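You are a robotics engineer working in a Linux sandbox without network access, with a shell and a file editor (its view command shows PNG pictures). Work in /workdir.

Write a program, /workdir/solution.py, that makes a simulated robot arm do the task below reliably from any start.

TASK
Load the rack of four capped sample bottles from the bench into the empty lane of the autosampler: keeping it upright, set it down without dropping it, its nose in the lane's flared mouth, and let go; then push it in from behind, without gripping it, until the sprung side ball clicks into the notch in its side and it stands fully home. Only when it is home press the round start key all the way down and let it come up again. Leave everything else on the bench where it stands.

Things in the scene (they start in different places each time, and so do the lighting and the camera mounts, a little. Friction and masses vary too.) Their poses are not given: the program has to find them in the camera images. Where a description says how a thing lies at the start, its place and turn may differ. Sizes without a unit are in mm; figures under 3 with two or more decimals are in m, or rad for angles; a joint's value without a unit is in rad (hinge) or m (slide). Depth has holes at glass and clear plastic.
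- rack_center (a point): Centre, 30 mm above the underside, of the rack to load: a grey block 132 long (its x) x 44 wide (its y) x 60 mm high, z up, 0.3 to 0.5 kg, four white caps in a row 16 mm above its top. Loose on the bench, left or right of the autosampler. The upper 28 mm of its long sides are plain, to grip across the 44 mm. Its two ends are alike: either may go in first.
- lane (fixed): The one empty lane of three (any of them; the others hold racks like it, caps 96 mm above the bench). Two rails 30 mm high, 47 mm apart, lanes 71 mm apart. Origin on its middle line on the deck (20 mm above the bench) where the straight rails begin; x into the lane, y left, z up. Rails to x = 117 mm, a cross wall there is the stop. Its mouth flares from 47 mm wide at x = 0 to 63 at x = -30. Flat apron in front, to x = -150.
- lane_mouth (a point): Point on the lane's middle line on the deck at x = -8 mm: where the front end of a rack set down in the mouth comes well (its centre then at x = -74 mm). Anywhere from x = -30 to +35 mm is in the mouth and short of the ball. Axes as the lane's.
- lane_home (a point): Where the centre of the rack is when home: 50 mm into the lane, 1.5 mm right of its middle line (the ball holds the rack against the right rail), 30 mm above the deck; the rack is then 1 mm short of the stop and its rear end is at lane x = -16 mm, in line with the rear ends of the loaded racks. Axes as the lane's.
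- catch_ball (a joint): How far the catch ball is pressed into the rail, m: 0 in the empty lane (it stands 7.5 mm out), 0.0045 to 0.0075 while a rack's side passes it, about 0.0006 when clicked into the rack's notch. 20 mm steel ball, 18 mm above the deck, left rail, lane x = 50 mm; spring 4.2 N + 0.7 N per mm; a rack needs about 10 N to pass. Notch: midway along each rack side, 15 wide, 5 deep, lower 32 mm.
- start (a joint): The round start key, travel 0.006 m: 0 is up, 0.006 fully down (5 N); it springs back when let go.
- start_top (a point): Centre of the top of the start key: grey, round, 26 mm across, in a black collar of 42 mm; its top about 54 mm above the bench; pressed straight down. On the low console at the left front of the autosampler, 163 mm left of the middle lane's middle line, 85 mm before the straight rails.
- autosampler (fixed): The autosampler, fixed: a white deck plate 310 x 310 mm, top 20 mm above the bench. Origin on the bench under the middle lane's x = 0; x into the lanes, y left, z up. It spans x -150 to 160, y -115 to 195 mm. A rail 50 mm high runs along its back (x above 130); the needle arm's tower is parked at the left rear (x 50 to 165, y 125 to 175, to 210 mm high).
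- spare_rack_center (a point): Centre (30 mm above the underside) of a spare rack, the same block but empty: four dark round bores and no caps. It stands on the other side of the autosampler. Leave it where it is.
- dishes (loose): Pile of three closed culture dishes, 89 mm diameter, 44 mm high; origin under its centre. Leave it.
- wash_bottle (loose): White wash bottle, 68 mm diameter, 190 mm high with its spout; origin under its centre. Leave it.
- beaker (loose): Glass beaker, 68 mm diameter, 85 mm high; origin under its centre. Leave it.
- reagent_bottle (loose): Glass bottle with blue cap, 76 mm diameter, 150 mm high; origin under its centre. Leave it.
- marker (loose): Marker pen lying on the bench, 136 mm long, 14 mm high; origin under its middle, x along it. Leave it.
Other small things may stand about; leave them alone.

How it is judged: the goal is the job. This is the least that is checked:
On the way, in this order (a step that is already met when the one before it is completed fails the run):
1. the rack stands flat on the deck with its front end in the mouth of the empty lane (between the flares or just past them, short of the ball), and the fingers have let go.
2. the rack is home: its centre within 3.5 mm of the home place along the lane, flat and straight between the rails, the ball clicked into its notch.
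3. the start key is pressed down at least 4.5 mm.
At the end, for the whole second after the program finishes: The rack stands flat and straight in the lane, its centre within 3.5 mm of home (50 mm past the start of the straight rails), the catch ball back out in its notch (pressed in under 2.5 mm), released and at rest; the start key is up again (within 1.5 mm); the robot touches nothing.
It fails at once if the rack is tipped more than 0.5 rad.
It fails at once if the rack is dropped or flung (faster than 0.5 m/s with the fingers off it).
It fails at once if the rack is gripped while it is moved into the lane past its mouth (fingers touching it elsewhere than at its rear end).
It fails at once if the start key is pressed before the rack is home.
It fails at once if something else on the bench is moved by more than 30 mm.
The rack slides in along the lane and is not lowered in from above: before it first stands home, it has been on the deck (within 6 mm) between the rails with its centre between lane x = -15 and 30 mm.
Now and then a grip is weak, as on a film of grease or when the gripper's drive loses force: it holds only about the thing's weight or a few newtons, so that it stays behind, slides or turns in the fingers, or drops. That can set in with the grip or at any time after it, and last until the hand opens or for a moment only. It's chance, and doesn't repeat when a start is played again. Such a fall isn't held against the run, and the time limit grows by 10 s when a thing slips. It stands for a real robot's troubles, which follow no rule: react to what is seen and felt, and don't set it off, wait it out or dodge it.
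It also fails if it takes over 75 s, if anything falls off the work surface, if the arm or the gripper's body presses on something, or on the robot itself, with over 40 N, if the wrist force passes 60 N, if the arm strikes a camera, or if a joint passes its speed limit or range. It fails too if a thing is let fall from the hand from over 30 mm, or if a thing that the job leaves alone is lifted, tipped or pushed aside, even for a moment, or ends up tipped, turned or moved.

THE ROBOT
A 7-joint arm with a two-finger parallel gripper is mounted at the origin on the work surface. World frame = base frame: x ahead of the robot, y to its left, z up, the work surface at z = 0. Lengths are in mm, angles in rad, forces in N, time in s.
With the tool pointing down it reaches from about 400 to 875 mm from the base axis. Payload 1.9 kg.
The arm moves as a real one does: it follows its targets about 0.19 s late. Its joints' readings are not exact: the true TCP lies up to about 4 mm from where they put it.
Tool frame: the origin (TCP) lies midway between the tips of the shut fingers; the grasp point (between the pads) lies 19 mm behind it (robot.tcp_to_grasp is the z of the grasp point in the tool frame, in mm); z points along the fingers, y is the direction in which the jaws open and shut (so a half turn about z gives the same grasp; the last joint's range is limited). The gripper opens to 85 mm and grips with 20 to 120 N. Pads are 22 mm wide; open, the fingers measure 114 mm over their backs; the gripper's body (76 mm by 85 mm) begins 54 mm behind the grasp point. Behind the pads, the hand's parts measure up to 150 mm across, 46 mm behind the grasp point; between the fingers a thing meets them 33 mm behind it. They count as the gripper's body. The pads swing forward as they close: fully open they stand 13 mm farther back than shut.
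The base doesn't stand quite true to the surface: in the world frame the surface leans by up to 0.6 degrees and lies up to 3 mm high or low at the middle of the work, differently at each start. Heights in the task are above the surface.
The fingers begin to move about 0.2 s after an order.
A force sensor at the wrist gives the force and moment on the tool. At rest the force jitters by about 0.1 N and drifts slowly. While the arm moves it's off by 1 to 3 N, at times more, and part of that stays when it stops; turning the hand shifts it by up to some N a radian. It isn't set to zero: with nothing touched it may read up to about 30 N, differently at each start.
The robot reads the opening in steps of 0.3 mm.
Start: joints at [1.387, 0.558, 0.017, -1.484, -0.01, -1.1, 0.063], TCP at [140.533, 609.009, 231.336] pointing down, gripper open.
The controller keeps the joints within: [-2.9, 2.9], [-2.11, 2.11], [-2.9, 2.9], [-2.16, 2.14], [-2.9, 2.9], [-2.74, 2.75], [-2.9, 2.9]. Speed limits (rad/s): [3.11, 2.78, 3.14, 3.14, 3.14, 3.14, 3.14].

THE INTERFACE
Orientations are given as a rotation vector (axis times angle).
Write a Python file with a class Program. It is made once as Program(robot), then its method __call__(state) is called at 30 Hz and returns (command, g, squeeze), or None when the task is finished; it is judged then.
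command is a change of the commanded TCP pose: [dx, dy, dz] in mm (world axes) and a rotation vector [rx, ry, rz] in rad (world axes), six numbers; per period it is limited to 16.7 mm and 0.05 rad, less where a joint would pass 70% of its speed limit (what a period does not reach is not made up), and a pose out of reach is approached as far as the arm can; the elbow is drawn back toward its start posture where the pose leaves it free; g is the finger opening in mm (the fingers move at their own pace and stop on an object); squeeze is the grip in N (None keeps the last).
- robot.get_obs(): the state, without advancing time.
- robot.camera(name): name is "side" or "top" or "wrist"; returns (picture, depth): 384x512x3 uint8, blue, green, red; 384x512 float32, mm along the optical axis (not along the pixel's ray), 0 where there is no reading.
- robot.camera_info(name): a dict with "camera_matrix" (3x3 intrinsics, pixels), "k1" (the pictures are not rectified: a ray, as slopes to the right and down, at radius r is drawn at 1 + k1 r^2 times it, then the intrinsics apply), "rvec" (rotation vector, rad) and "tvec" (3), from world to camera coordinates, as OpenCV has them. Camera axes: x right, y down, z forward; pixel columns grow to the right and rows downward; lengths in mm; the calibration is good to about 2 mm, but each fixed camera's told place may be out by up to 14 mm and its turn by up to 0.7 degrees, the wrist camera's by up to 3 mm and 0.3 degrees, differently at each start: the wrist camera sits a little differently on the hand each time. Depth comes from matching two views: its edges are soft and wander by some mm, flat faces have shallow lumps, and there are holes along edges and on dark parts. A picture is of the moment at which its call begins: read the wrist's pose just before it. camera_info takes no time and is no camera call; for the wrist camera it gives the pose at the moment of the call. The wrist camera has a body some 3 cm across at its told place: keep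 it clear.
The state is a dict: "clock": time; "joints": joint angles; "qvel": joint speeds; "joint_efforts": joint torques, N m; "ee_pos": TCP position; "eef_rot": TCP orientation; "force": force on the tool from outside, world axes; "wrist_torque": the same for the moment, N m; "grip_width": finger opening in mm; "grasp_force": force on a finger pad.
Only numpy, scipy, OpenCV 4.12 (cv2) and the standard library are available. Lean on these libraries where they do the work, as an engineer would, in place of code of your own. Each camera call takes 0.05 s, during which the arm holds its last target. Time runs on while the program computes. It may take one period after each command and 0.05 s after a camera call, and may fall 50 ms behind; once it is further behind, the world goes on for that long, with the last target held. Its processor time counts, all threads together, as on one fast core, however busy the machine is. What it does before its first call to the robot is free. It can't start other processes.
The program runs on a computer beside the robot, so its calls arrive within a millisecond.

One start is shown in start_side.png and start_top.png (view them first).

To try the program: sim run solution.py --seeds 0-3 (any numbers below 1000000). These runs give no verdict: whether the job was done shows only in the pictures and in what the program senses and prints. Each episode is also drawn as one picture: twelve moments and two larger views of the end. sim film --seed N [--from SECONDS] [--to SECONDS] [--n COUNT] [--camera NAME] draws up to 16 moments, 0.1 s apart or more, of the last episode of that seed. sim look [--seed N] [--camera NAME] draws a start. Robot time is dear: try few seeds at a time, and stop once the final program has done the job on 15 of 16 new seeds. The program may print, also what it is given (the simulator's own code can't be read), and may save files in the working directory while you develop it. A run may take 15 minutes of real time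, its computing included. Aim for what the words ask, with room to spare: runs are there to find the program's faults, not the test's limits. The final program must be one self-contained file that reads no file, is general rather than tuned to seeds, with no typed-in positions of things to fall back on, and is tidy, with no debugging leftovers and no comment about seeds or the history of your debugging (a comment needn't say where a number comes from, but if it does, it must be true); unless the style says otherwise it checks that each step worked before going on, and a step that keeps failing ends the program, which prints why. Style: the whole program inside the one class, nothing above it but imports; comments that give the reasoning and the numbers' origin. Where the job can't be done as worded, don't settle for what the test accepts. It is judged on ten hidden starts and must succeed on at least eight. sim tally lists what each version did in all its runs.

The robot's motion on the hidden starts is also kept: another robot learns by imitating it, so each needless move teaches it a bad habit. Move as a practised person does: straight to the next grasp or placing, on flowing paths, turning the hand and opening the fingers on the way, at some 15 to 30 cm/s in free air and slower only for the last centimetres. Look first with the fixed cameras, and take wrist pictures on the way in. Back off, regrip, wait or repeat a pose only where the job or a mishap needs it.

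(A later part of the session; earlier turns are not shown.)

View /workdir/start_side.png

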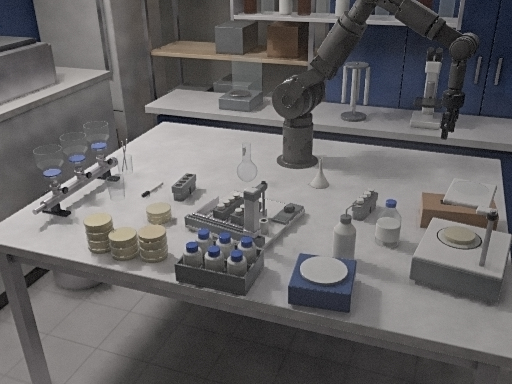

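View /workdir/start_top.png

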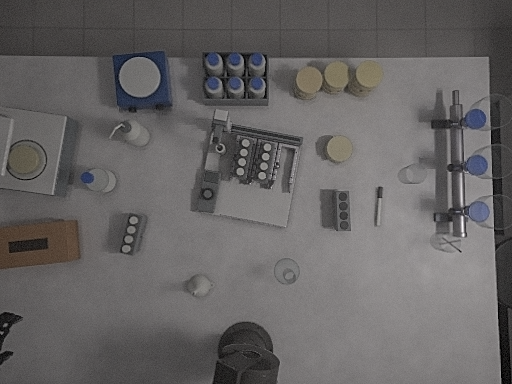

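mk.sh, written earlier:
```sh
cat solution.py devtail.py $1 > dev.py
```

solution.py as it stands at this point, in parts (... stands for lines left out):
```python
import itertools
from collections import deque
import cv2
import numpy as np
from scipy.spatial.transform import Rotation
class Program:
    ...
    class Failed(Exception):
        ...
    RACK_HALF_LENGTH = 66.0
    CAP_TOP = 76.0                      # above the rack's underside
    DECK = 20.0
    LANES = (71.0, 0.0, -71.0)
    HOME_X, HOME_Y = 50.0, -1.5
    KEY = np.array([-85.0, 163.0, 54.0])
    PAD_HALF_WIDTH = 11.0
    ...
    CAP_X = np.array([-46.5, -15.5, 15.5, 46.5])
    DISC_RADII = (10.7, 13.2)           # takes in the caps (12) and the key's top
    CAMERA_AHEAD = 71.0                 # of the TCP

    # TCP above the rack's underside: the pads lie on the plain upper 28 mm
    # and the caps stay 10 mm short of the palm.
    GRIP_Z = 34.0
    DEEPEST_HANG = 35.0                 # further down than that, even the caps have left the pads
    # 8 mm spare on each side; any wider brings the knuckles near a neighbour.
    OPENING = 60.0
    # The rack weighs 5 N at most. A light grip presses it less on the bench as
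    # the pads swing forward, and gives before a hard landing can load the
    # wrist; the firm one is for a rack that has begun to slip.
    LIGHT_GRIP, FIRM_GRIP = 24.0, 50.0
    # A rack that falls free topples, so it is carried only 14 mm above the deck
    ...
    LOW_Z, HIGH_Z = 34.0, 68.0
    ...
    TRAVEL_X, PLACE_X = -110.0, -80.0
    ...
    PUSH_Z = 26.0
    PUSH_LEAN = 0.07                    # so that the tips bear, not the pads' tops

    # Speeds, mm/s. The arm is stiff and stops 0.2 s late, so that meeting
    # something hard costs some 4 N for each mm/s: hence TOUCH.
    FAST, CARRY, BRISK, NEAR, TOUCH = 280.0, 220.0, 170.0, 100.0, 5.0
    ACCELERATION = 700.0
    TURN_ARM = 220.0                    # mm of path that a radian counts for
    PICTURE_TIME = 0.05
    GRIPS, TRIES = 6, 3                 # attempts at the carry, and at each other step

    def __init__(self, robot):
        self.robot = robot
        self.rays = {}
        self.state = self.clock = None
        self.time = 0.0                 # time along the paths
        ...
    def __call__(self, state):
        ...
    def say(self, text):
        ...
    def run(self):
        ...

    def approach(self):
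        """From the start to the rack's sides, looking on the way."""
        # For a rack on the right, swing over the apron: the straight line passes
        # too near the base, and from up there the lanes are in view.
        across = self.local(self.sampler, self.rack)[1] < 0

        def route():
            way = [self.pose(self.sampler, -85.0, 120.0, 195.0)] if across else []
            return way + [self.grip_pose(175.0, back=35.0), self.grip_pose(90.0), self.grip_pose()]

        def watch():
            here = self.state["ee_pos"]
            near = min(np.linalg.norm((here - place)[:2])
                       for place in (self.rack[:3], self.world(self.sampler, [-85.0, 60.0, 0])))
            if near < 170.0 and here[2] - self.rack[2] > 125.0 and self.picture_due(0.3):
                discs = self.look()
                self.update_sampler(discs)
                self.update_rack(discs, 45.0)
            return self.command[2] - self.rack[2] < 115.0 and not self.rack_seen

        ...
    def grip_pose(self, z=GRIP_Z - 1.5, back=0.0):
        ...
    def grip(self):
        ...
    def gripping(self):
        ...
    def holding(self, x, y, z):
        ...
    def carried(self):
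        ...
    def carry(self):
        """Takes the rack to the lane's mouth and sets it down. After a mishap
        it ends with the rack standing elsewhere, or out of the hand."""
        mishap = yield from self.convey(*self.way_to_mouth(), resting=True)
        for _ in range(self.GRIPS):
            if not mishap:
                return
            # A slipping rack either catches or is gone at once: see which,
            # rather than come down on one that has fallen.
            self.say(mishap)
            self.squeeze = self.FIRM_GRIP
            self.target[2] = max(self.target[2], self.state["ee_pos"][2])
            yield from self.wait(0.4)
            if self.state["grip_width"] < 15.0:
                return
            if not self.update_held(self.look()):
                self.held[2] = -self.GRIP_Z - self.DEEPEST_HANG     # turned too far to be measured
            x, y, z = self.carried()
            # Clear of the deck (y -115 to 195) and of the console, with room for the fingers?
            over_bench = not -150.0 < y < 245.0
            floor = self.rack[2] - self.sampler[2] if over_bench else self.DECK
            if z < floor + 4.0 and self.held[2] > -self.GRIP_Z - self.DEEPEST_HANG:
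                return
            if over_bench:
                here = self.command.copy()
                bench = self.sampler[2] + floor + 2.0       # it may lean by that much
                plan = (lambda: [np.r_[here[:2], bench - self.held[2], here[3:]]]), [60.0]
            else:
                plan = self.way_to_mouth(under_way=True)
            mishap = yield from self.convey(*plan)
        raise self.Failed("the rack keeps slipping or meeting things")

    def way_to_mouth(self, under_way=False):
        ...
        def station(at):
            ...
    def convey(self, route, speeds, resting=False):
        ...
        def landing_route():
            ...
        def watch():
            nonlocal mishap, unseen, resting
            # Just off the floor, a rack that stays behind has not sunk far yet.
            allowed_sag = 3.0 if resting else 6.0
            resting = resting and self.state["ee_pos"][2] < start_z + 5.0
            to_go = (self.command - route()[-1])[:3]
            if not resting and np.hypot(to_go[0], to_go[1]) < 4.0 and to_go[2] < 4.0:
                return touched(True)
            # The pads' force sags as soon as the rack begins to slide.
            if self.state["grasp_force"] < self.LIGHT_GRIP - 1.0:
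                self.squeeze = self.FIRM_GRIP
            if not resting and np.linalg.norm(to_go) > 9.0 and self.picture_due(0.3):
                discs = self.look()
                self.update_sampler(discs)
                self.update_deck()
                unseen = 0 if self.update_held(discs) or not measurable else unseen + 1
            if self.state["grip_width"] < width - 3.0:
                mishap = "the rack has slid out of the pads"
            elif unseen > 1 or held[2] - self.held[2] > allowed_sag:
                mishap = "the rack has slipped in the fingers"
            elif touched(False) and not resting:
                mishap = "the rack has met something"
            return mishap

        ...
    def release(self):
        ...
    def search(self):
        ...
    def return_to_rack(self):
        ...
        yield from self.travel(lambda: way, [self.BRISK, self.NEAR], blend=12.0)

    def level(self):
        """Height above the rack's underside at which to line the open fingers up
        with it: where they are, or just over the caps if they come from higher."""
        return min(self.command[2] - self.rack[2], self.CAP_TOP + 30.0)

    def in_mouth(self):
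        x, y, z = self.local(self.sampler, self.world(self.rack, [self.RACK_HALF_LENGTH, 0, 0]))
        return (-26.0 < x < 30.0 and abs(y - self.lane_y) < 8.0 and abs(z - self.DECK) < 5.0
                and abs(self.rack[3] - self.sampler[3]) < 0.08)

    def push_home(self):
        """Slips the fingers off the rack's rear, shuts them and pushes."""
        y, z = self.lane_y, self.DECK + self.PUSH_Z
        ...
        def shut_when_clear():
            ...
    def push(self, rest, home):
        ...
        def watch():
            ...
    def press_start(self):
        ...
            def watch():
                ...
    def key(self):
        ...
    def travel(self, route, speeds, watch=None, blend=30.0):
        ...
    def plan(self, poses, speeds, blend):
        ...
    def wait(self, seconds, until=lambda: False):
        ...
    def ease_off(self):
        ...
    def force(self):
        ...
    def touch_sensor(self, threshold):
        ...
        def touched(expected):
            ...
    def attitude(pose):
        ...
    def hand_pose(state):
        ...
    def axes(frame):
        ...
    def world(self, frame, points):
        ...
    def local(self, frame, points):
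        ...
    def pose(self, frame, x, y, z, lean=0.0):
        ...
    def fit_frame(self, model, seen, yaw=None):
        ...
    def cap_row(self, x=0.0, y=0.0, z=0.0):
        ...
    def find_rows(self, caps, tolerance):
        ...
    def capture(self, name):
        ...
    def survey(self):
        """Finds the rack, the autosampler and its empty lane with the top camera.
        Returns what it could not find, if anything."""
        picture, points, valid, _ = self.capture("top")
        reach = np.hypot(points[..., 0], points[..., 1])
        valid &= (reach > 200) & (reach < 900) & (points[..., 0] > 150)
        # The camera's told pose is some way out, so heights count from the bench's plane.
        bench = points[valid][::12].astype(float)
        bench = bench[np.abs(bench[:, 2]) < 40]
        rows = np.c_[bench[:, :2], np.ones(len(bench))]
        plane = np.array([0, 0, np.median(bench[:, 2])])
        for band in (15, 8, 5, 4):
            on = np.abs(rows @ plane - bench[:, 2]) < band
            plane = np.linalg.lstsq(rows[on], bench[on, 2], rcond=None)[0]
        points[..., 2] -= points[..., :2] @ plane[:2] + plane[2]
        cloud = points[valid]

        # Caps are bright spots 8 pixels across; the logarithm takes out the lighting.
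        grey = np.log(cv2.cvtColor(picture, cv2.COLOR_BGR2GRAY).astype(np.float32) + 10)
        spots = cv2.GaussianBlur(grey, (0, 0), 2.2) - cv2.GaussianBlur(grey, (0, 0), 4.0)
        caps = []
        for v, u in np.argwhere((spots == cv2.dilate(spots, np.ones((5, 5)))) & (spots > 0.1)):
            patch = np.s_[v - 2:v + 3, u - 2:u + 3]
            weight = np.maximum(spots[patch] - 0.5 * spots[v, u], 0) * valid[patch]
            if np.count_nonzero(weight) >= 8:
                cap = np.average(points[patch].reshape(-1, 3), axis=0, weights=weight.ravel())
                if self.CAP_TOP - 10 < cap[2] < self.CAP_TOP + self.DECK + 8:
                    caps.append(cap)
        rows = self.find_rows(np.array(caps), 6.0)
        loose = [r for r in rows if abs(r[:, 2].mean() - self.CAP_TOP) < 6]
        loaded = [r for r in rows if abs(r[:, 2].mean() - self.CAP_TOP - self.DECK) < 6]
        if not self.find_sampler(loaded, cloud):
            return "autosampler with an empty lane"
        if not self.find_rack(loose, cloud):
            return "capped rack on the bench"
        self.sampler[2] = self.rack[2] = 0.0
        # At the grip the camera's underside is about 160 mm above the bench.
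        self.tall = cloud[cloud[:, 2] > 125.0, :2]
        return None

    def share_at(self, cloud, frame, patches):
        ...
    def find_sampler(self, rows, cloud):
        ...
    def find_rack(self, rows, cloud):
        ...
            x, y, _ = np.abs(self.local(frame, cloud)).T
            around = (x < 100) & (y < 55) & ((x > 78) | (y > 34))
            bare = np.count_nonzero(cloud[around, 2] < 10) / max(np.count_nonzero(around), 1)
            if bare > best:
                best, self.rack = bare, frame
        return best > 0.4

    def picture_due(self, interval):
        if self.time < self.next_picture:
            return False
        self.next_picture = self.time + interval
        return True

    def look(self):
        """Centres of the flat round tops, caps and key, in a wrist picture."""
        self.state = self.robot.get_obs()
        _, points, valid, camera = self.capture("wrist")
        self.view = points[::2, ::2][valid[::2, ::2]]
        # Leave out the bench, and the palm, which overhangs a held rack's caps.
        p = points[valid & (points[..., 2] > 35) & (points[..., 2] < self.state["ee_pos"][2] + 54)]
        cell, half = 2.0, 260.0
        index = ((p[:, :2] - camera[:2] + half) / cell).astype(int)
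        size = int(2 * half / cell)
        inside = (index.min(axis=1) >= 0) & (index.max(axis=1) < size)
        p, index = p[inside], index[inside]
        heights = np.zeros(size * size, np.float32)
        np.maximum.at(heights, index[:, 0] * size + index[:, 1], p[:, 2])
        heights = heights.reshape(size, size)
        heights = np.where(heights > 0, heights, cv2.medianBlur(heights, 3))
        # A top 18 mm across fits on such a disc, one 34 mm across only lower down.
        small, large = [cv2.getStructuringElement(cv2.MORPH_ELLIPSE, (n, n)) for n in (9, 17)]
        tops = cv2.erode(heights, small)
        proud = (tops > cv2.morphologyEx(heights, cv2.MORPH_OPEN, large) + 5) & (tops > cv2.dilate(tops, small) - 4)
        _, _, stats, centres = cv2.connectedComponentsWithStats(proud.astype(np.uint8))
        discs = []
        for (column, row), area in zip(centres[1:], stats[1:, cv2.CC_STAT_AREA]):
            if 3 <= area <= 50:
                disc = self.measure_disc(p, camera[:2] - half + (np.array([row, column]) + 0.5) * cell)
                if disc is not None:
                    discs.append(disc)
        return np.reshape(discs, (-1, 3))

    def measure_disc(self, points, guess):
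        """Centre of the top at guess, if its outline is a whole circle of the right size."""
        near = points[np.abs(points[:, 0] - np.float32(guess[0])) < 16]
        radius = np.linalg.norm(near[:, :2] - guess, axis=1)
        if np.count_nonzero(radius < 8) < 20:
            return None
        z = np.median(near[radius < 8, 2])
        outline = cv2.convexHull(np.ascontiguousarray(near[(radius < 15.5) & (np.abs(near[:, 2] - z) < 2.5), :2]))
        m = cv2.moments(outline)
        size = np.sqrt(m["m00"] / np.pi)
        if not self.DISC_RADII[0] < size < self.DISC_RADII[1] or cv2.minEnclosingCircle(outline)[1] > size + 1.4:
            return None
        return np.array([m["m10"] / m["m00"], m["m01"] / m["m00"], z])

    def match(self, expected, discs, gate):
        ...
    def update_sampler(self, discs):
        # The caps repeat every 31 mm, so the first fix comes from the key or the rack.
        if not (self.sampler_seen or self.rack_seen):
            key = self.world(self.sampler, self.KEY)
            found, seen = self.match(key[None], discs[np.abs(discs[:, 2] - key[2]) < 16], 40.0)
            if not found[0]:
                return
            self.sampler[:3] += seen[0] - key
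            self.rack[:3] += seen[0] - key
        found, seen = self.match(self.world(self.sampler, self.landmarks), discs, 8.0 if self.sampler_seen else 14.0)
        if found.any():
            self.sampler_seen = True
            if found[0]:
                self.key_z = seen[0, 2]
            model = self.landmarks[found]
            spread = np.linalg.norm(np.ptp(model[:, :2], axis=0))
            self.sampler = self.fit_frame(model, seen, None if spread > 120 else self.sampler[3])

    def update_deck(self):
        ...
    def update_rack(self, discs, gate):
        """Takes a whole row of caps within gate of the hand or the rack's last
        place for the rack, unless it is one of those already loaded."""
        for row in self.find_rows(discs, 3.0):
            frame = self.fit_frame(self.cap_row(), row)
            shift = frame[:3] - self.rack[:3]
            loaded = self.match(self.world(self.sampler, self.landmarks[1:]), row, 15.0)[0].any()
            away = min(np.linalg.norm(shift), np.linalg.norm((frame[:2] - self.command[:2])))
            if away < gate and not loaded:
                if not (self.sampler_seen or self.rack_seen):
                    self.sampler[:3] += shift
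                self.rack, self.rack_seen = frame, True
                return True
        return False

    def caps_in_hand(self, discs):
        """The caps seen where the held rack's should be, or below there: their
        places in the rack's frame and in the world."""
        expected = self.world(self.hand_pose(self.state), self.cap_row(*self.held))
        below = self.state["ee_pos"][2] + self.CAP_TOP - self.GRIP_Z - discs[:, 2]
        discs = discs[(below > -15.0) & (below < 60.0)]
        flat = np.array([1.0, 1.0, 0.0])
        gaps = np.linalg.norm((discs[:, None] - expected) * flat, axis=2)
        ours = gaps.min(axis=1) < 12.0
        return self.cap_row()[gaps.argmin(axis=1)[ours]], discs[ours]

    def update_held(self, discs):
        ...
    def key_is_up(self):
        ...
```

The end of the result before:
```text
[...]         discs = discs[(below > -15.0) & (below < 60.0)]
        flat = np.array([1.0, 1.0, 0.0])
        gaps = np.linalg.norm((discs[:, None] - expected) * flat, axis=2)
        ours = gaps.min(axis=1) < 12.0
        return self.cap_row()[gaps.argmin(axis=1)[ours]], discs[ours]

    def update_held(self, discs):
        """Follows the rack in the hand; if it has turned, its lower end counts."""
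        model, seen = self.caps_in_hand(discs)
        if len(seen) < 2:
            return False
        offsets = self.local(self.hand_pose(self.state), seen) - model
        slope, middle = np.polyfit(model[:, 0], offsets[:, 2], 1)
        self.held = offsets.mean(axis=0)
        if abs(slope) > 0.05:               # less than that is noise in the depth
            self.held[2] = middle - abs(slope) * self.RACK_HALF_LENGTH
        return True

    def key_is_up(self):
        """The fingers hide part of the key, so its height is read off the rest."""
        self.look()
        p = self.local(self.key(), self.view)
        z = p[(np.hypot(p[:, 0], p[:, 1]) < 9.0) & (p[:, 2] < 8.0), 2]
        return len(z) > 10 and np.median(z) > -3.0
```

```bash
cd /workdir; python3 - <<'E'
s=open('solution.py').read()
def rep(a,b,n=1):
    global s
    assert s.count(a)==n,(a,s.count(a)); s=s.replace(a,b)
rep("self.picture_due(0.3)","self.picture_due()",3)
rep("def picture_due(self, interval):","def picture_due(self):")
rep("self.time + interval","self.time + self.PICTURE_INTERVAL")
rep("    PICTURE_TIME = 0.05\n","    # Each picture holds the arm's target for a moment, so they are spaced out.\n    PICTURE_TIME, PICTURE_INTERVAL = 0.05, 0.3\n")
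rep("rows = np.c_[bench","basis = np.c_[bench");rep("np.abs(rows @ plane","np.abs(basis @ plane");rep("lstsq(rows[on]","lstsq(basis[on]")
rep("        valid &= (reach","        # Only the bench ahead and within the arm's reach, without the robot's base.\n        valid &= (reach")
rep("    DEEPEST_HANG = 35.0                 # further down than that, even the caps have left the pads\n","    DEEPEST_HANG = 35.0                 # slid further, even the caps leave the pads\n")
rep("""        # Clear of the deck""" .replace("        #","            #")+""" (y -115 to 195) and of the console, with room for the fingers?
""","""            # A rack that stands on the floor is let go. One that hangs over the open
            # bench (clear of the deck, y -115 to 195, with room for the fingers) is
            # put down there; over the autosampler the mouth is as near as anywhere.
""")
rep("""        def route():
            way = [self.pose(self.sampler, -85.0""","""        # The rack is seen whole from just behind it and above the 150 mm bottle.
        def route():
            way = [self.pose(self.sampler, -85.0""")
rep("""            return self.command[2] - self.rack[2] < 115.0""","""            # Never go down on the top camera's word alone.
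            return self.command[2] - self.rack[2] < 115.0""")
rep("""        if y > 0:
            marks =""","""        # From the left it is past the key at y = 115 and down to LOW_Z at 47.
        if y > 0:
            marks =""")
rep("""        # A top 18 mm across fits on such a disc, one 34 mm across only lower down.
""","""        # In this height map a plate 18 mm across can lie on a cap or on the key,
        # while one 34 mm across only fits at least 10 mm lower down.
""")
rep("""        proud = (tops > cv2.morphologyEx(heights, cv2.MORPH_OPEN, large) + 5) & (tops > cv2.dilate(tops, small) - 4)
""","""        ground = cv2.morphologyEx(heights, cv2.MORPH_OPEN, large)
        proud = (tops > ground + 5) & (tops > cv2.dilate(tops, small) - 4)
""")
rep("""        outline = cv2.convexHull(np.ascontiguousarray(near[(radius < 15.5) & (np.abs(near[:, 2] - z) < 2.5), :2]))
""","""        top = (radius < 15.5) & (np.abs(near[:, 2] - z) < 2.5)     # stops short of the next cap
        outline = cv2.convexHull(np.ascontiguousarray(near[top, :2]))
""")
rep("""        found, seen = self.match(self.world(self.sampler, self.landmarks), discs, 8.0 if self.sampler_seen else 14.0)
""","""        gate = 8.0 if self.sampler_seen else 14.0
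        found, seen = self.match(self.world(self.sampler, self.landmarks), discs, gate)
""")
rep("""            spread = np""","""            # Landmarks close together fix the place but not the heading.
            spread = np""")
rep("np.linalg.norm((frame[:2] - self.command[:2]))","np.linalg.norm(frame[:2] - self.command[:2])")
rep("""        flat = np.array([1.0, 1.0, 0.0])
        gaps = np.linalg.norm((discs[:, None] - expected) * flat, axis=2)
""","""        gaps = np.linalg.norm(discs[:, None, :2] - expected[:, :2], axis=2)
""")
rep("""    def in_mouth(self):
""","""    def in_mouth(self):
        \"\"\"Nose between the flares and short of the ball, rack on the deck and in line.\"\"\"
""")
open('solution.py','w').write(s)
E
sed -n 310,505p solution.py; awk 'length>115' solution.py; sim run solution.py --seeds 11-18
```

```text
        model, seen = self.caps_in_hand(self.look())
        if len(seen) < 2 or np.ptp(seen[:, 2]) > 2.5:
            return False
        rack = self.fit_frame(model, seen)
        if abs(rack[3] - self.command[3]) > 0.1 or rack[2] - self.sampler[2] > self.DECK + 6.0:
            return False
        self.rack = rack
        return True

    def search(self):
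        """Rises and looks for a rack whose place is not known."""
        below = np.r_[self.command[:2], self.sampler[2], self.command[3]]
        for height in (170.0, 240.0, 310.0):
            yield from self.travel(lambda: [self.pose(below, 0, 0, height)], [self.CARRY])
            yield from self.wait(0.15)
            if self.update_rack(self.look(), 250.0):
                return
        raise self.Failed("the rack is not to be seen standing upright")

    def return_to_rack(self):
        """Lines the fingers up with the rack, then goes down along its sides."""
        way = [self.grip_pose(self.level()), self.grip_pose()]
        yield from self.travel(lambda: way, [self.BRISK, self.NEAR], blend=12.0)

    def level(self):
        """Height above the rack's underside at which to line the open fingers up
        with it: where they are, or just over the caps if they come from higher."""
        return min(self.command[2] - self.rack[2], self.CAP_TOP + 30.0)

    def in_mouth(self):
        """Nose between the flares and short of the ball, rack on the deck and in line."""
        x, y, z = self.local(self.sampler, self.world(self.rack, [self.RACK_HALF_LENGTH, 0, 0]))
        return (-26.0 < x < 30.0 and abs(y - self.lane_y) < 8.0 and abs(z - self.DECK) < 5.0
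                and abs(self.rack[3] - self.sampler[3]) < 0.08)

    def push_home(self):
        """Slips the fingers off the rack's rear, shuts them and pushes."""
        y, z = self.lane_y, self.DECK + self.PUSH_Z
        reach = self.RACK_HALF_LENGTH + self.PAD_HALF_WIDTH     # from the TCP to the rack's centre
        rear = self.local(self.sampler, self.rack)[0] - reach
        home = self.HOME_X - reach
        way = [self.pose(self.rack, 12.0 - reach, 0, self.level()), self.pose(self.sampler, rear - 13.0, y, z)]

        def shut_when_clear():
            # The fingers lag as much as the arm, so they shut only once clear.
            if self.local(self.sampler, self.command)[0] < rear - 5.0:
                self.opening = 0.0

        yield from self.travel(lambda: way, [self.BRISK, self.BRISK], shut_when_clear)
        yield from self.wait(1.0, lambda: self.state["grip_width"] < 40.0)
        if self.state["grip_width"] >= 40.0:
            raise self.Failed("the fingers do not shut behind the rack")
        rest = self.force()
        for _ in range(self.TRIES):
            yield from self.push(rest, home)
            discs = self.look()
            self.update_sampler(discs)
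            row = self.world(self.sampler, self.cap_row(self.HOME_X, y + self.HOME_Y, self.DECK))
            # The first cap has to be among those found, and the hand right behind it.
            found, seen = self.match(row, discs, 2.5)
            x = self.local(self.sampler, self.state["ee_pos"])[0]
            if found[0] and x > home - 8.0:
                self.say(f"the rack is home, {np.linalg.norm(seen[0] - row[0]):.1f} mm from its place")
                return
            self.say("the rack is not home; pushing again")
            yield from self.travel(lambda: [self.pose(self.sampler, x - 12.0, y, z, self.PUSH_LEAN)], [self.NEAR])
            yield from self.wait(0.3)
        raise self.Failed("the rack will not go home")

    def push(self, rest, home):
        """One stroke: over the ball, through the click, lightly against the stop."""
        y, z = self.lane_y + self.HOME_Y, self.DECK + self.PUSH_Z
        start = self.local(self.sampler, self.command)[0]
        clicked = False

        def watch():
            nonlocal clicked
            resistance = (rest - self.state["force"]) @ self.axes(self.sampler)[0]
            # The ball's drag ends some 4 mm short of home, as it enters the notch.
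            if self.local(self.sampler, self.state["ee_pos"])[0] > home - 9.0:
                clicked = clicked or resistance < 3.0
                return resistance > (7.0 if clicked else 24.0)
            return resistance > 32.0

        # The hand leans only once under way, as the arm has little reach to spare
        # near the base, and it rises a little so as not to press the rack down.
        legs = [(min(start + 50.0, home - 7.0), z), (home - 4.0, z + 1.5), (home + 7.0, z + 1.5)]
        yield from self.travel(lambda: [self.pose(self.sampler, x, y, h, self.PUSH_LEAN) for x, h in legs],
                               [self.NEAR, 85.0, 2.5 * self.TOUCH], watch, blend=5.0)
        self.ease_off()

    def press_start(self):
        """Presses the key until it is felt to bottom, and sees it come up again."""
        # First back and up, out from between the flares.
        way = [self.pose(self.sampler, -62.0, self.lane_y, self.KEY[2] + 14.0)]
        for _ in range(self.TRIES):
            touched = self.touch_sensor(8.0)        # the spring takes 5 N at most

            def watch():
                x, y, z = self.local(self.key(), self.command)
                if z > 15.0 and abs(y) > 30.0 and self.picture_due():
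                    self.update_sampler(self.look())
                # At first the hand is still coming off the rack.
                return touched(z < 4.0 and abs(y) < 5.0) and x < 35.0

            felt = yield from self.travel(
                lambda: way + [self.pose(self.key(), 0, 0, z) for z in (32.0, 4.0, -2.5, -13.0)],
                [self.BRISK] * len(way) + [self.CARRY, self.NEAR, 35.0, self.TOUCH], watch, blend=40.0)
            self.ease_off()
            # The travel is 6 mm, of which the camera's mounting may hide 3.
            depth = self.key()[2] - self.state["ee_pos"][2]
            above = self.target + [0, 0, 45.0, 0, 0]
            yield from self.travel(lambda: [above], [self.BRISK])
            yield from self.wait(0.1)
            if felt and 2.5 < depth < 10.5 and self.key_is_up():
                self.say(f"the start key bottomed {depth:.1f} mm down and is up again")
                return
            self.say("the start key did not go down and up again")
            way = []
        raise self.Failed("the start key could not be worked")

    def key(self):
        """Frame on the key's top. The bench leans, so its own height is used if seen."""
        x, y, z = self.world(self.sampler, self.KEY)
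        return np.array([x, y, z if self.key_z is None else self.key_z, self.sampler[3]])

    # ------------------------------------------------------------------- motion

    def travel(self, route, speeds, watch=None, blend=30.0):
        """Flows through the poses of route(), with a speed for each leg.

        route() is asked anew each period, so the path follows what the camera
        learns. Returns True if watch() broke the move off.
        """
        start = self.target.copy()
        poses = np.array([start] + route())
        times, weights = self.plan(poses, speeds, blend)
        begun = self.time - 1 / 30
        while True:
            if watch and watch():
                self.target = self.command.copy()
                return True
            poses += 0.25 * (np.array([start] + route()) - poses)
            t = self.time - begun
            self.target = np.array([np.interp(t, times, w) for w in weights.T]) @ poses
            yield
            if t >= times[-1]:
                return False

    def plan(self, poses, speeds, blend):
        """Rounds the corners (quadratic Bezier) and times the path. Each sample
        is a set of weights on the poses, so that these may still shift."""
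        points = poses * [1, 1, 1, self.TURN_ARM, self.TURN_ARM]
        legs = np.maximum(np.linalg.norm(np.diff(points, axis=0), axis=1), 1e-3)
        unit = np.eye(len(poses))
        u = np.linspace(0, 1, 30, endpoint=False)[:, None]
        weights, limits, last = [], [], unit[0]
        for i, speed in enumerate(speeds, start=1):
            final = i == len(speeds)
            cut = 0.0 if final else min(blend, 0.48 * legs[i - 1], 0.48 * legs[i], 0.4 * speeds[i])
            enter = unit[i] + (unit[i - 1] - unit[i]) * cut / legs[i - 1]
            weights.append(last + (enter - last) * u)
            limits += [speed] * len(u)
            if not final:
                last = unit[i] + (unit[i + 1] - unit[i]) * cut / legs[i]
                weights.append((1 - u) ** 2 * enter + 2 * u * (1 - u) * unit[i] + u ** 2 * last)
                limits += list(np.linspace(speed, speeds[i], len(u)))
        weights = np.vstack(weights + [unit[-1]])
        steps = np.diff(weights @ points, axis=0)
        ds = np.maximum(np.linalg.norm(steps, axis=1), 1e-6)
        bend = np.linalg.norm(np.diff(steps / ds[:, None], axis=0), axis=1) / ds[1:]
        v = np.r_[0.0, np.minimum(limits[1:], np.sqrt(self.ACCELERATION / (bend + 1e-9))), 0.0]
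        for i in range(len(ds)):
            v[i + 1] = min(v[i + 1], np.sqrt(v[i] ** 2 + 2 * self.ACCELERATION * ds[i]))
        for i in reversed(range(len(ds))):
            v[i] = min(v[i], np.sqrt(v[i + 1] ** 2 + 2 * self.ACCELERATION * ds[i]))
        return np.r_[0.0, np.cumsum(2 * ds / (v[1:] + v[:-1]))], weights

    def wait(self, seconds, until=lambda: False):
        end = self.time + seconds
        while self.time < end and not until():
            yield

    def ease_off(self):
        """After a contact, takes back the lead the command has over the arm."""
        self.target = np.r_[self.state["ee_pos"], self.command[3:]]

    def force(self):
        return np.median(self.forces, axis=0)

    def touch_sensor(self, threshold):
        """Returns touched(expected): an upward force over threshold where a
        contact is expected, a knock from any side elsewhere. The sensor's zero
        wanders as the arm moves, so it is taken anew until contact is expected."""
        zero = self.force()

seed 11: ran (17.37 s)
  peaks (forces smoothed over 0.04 s; joint_speed as a share of its limit): {'wrist_N': 24.59, 'joint_speed': 0.23}
  printed:
    13.3 s: the rack is home, 0.9 mm from its place
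    16.1 s: the start key bottomed 4.4 mm down and is up again
seed 12: ran (20.63 s)
  peaks (forces smoothed over 0.04 s; joint_speed as a share of its limit): {'wrist_N': 32.34, 'joint_speed': 0.25}
  printed:
    5.8 s: the rack has slipped in the fingers
    6.9 s: the rack is not in the lane's mouth; gripping it anew
    8.1 s: the rack has slipped in the fingers
    9.0 s: the rack is not in the lane's mouth; gripping it anew
    15.8 s: the rack is home, 0.6 mm from its place
    19.3 s: the start key bottomed 7.8 mm down and is up again
seed 13: ran (14.65 s)
  peaks (forces smoothed over 0.04 s; joint_speed as a share of its limit): {'wrist_N': 23.45, 'joint_speed': 0.15}
  printed:
    10.0 s: the rack is home, 0.6 mm from its place
    13.4 s: the start key bottomed 6.4 mm down and is up again
seed 14: ran (15.18 s)
  peaks (forces smoothed over 0.04 s; joint_speed as a share of its limit): {'wrist_N': 35.47, 'joint_speed': 0.19}
  printed:
    10.2 s: the rack is home, 0.7 mm from its place
    13.9 s: the start key bottomed 6.6 mm down and is up again
seed 15: ran (15.37 s)
  peaks (forces smoothed over 0.04 s; joint_speed as a share of its limit): {'wrist_N': 19.67, 'joint_speed': 0.17}
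  printed:
    10.0 s: the rack is home, 0.8 mm from its place
    14.1 s: the start key bottomed 8.0 mm down and is up again
seed 16: ran (15.35 s)
  peaks (forces smoothed over 0.04 s; joint_speed as a share of its limit): {'wrist_N': 19.2, 'joint_speed': 0.17}
  printed:
    10.6 s: the rack is home, 0.3 mm from its place
    14.1 s: the start key bottomed 6.8 mm down and is up again
seed 17: ran (14.73 s)
  peaks (forces smoothed over 0.04 s; joint_speed as a share of its limit): {'wrist_N': 16.91, 'joint_speed': 0.18}
  printed:
    10.2 s: the rack is home, 0.3 mm from its place
    13.4 s: the start key bottomed 7.3 mm down and is up again
seed 18: ran (14.47 s)
  peaks (forces smoothed over 0.04 s; joint_speed as a share of its limit): {'wrist_N': 15.78, 'joint_speed': 0.17}
  printed:
    9.9 s: the rack is home, 0.8 mm from its place
    13.2 s: the start key bottomed 7.3 mm down and is up again
seed 11 drawn, picture: /workdir/pics/film_46_11.png
seed 12 drawn, picture: /workdir/pics/film_46_12.png
seed 13 drawn, picture: /workdir/pics/film_46_13.png
seed 14 drawn, picture: /workdir/pics/film_46_14.png
seed 15 drawn, picture: /workdir/pics/film_46_15.png
seed 16 drawn, picture: /workdir/pics/film_46_16.png
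seed 17 drawn, picture: /workdir/pics/film_46_17.png
seed 18 drawn, picture: /workdir/pics/film_46_18.png
8 run
```

```bash
cd /workdir; sim run solution.py --seeds 23,101,2024,31337,55555,400400,777001,912345; sim tally | tail -5; python3 -c "
import cv2,glob,numpy as np,os
F=sorted(glob.glob('pics/film_*'),key=os.path.getmtime)[-16:]
L=[]
for f in F:
    a=cv2.imread(f)[675:,600:][40:300,100:480].copy();a=cv2.resize(cv2.convertScaleAbs(a,alpha=1.4),None,fx=1.3,fy=1.3);cv2.putText(a,f.split('_')[-1][:-4],(5,25),0,.8,(0,255,255),2);L.append(a)
cv2.imwrite('a.png',np.vstack([np.hstack(L[i:i+4]) for i in range(0,16,4)]))"
```

View /workdir/a.png

```text
seed 23: ran (16.0 s)
  peaks (forces smoothed over 0.04 s; joint_speed as a share of its limit): {'wrist_N': 25.59, 'joint_speed': 0.2}
  printed:
    11.2 s: the rack is home, 0.9 mm from its place
    14.7 s: the start key bottomed 8.3 mm down and is up again
seed 101: ran (14.42 s)
  peaks (forces smoothed over 0.04 s; joint_speed as a share of its limit): {'wrist_N': 22.3, 'joint_speed': 0.18}
  printed:
    10.1 s: the rack is home, 1.0 mm from its place
    13.1 s: the start key bottomed 6.5 mm down and is up again
seed 2024: ran (14.03 s)
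  peaks (forces smoothed over 0.04 s; joint_speed as a share of its limit): {'wrist_N': 19.68, 'joint_speed': 0.23}
  printed:
    10.0 s: the rack is home, 0.7 mm from its place
    12.7 s: the start key bottomed 5.0 mm down and is up again
seed 31337: ran (15.97 s)
  peaks (forces smoothed over 0.04 s; joint_speed as a share of its limit): {'wrist_N': 26.25, 'joint_speed': 0.23}
  printed:
    11.8 s: the rack is home, 0.5 mm from its place
    14.7 s: the start key bottomed 3.7 mm down and is up again
seed 55555: ran (15.58 s)
  peaks (forces smoothed over 0.04 s; joint_speed as a share of its limit): {'wrist_N': 35.33, 'joint_speed': 0.21}
  printed:
    10.4 s: the rack is home, 1.9 mm from its place
    14.3 s: the start key bottomed 7.5 mm down and is up again
seed 400400: ran (17.83 s)
  peaks (forces smoothed over 0.04 s; joint_speed as a share of its limit): {'wrist_N': 22.84, 'joint_speed': 0.23}
  printed:
    12.6 s: the rack is home, 1.4 mm from its place
    16.5 s: the start key bottomed 7.7 mm down and is up again
seed 777001: ran (15.28 s)
  peaks (forces smoothed over 0.04 s; joint_speed as a share of its limit): {'wrist_N': 30.89, 'joint_speed': 0.18}
  printed:
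    10.1 s: the rack is home, 0.9 mm from its place
    14.0 s: the start key bottomed 7.6 mm down and is up again
seed 912345: ran (15.42 s)
  peaks (forces smoothed over 0.04 s; joint_speed as a share of its limit): {'wrist_N': 19.06, 'joint_speed': 0.21}
  printed:
    10.7 s: the rack is home, 0.8 mm from its place
    14.1 s: the start key bottomed 4.9 mm down and is up again
seed 23 drawn, picture: /workdir/pics/film_54_23.png
seed 101 drawn, picture: /workdir/pics/film_54_101.png
seed 2024 drawn, picture: /workdir/pics/film_54_2024.png
seed 31337 drawn, picture: /workdir/pics/film_54_31337.png
seed 55555 drawn, picture: /workdir/pics/film_54_55555.png
seed 400400 drawn, picture: /workdir/pics/film_54_400400.png
seed 777001 drawn, picture: /workdir/pics/film_54_777001.png
seed 912345 drawn, picture: /workdir/pics/film_54_912345.png
8 run
version 9, dev.py: 4 runs, on seeds 5-6,8-9; peak wrist force 76 N, highest fall 45 mm, largest shift of a thing to be left alone 0 mm
version 10, dev.py: 5 runs, on seeds 5-6,8-10; peak wrist force 30 N, highest fall 46 mm, largest shift of a thing to be left alone 0 mm
version 11, dev.py: 4 runs, on seeds 6-9; peak wrist force 23 N, highest fall 31 mm, largest shift of a thing to be left alone 0 mm
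version 12, dev.py: 1 runs, on seeds 7; peak wrist force 25 N, highest fall 0 mm, largest shift of a thing to be left alone 0 mm
version 13, solution.py as it stands: 16 runs, on seeds 11-18,23,101,2024,31337,55555,400400,777001,912345; peak wrist force 36 N, highest fall 0 mm, largest shift of a thing to be left alone 0 mm
```

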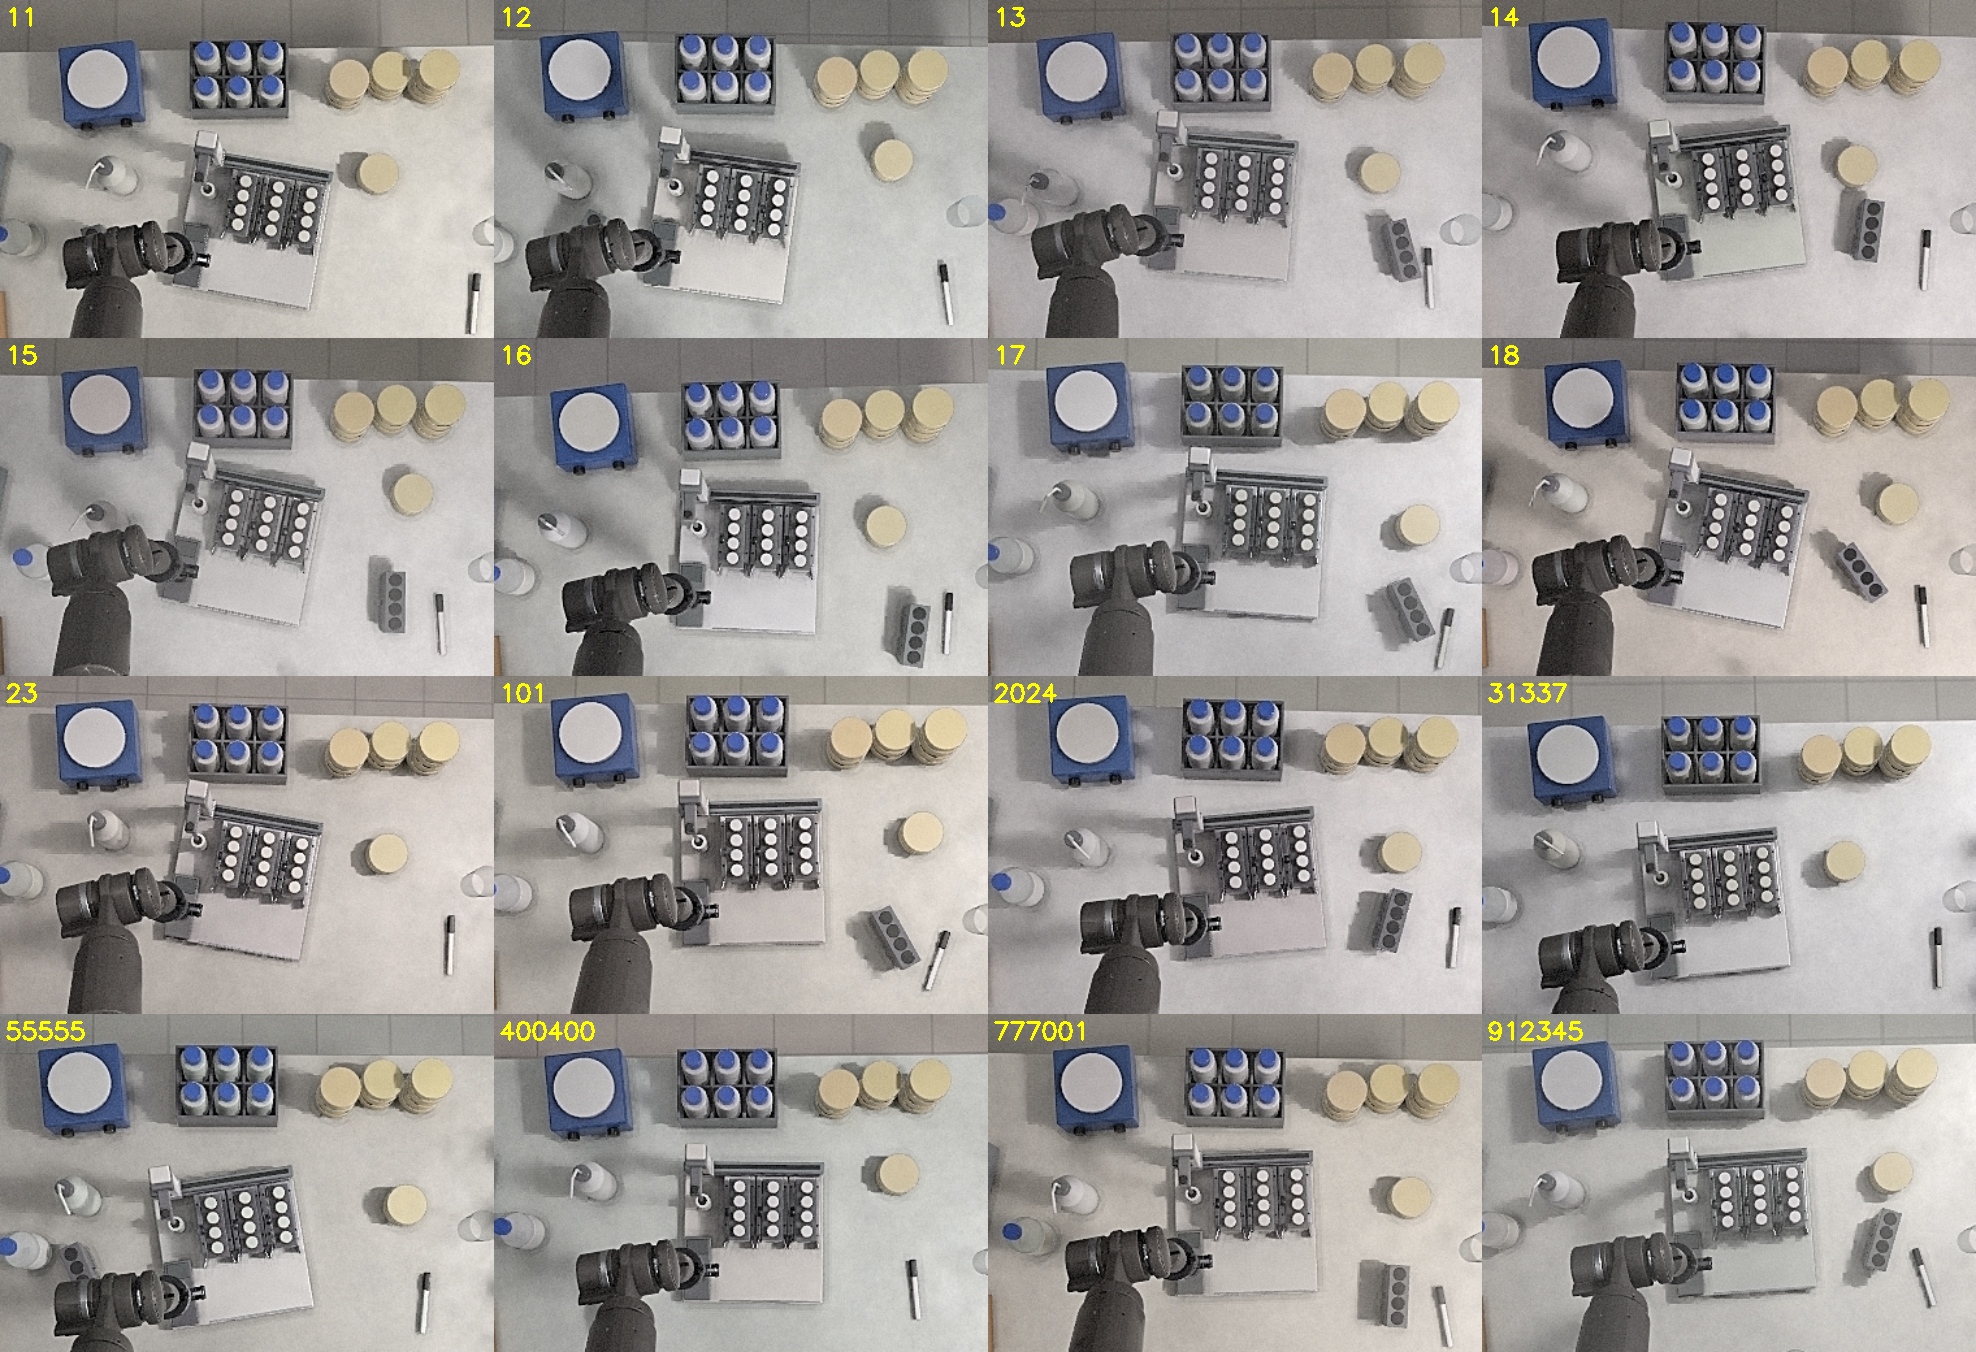

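```bash
cd /workdir; rm -rf data __pycache__ a.png b.png c.png cap.py explore.py dev.py devtail.py fault.py mk.sh lg.py off*.py v.py v[2-5].py; ls; sim tally | tail -1
```

```text
pics
solution.py
start_side.png
start_top.png
version 13, solution.py as it stands: 16 runs, on seeds 11-18,23,101,2024,31337,55555,400400,777001,912345; peak wrist force 36 N, highest fall 0 mm, largest shift of a thing to be left alone 0 mm
```

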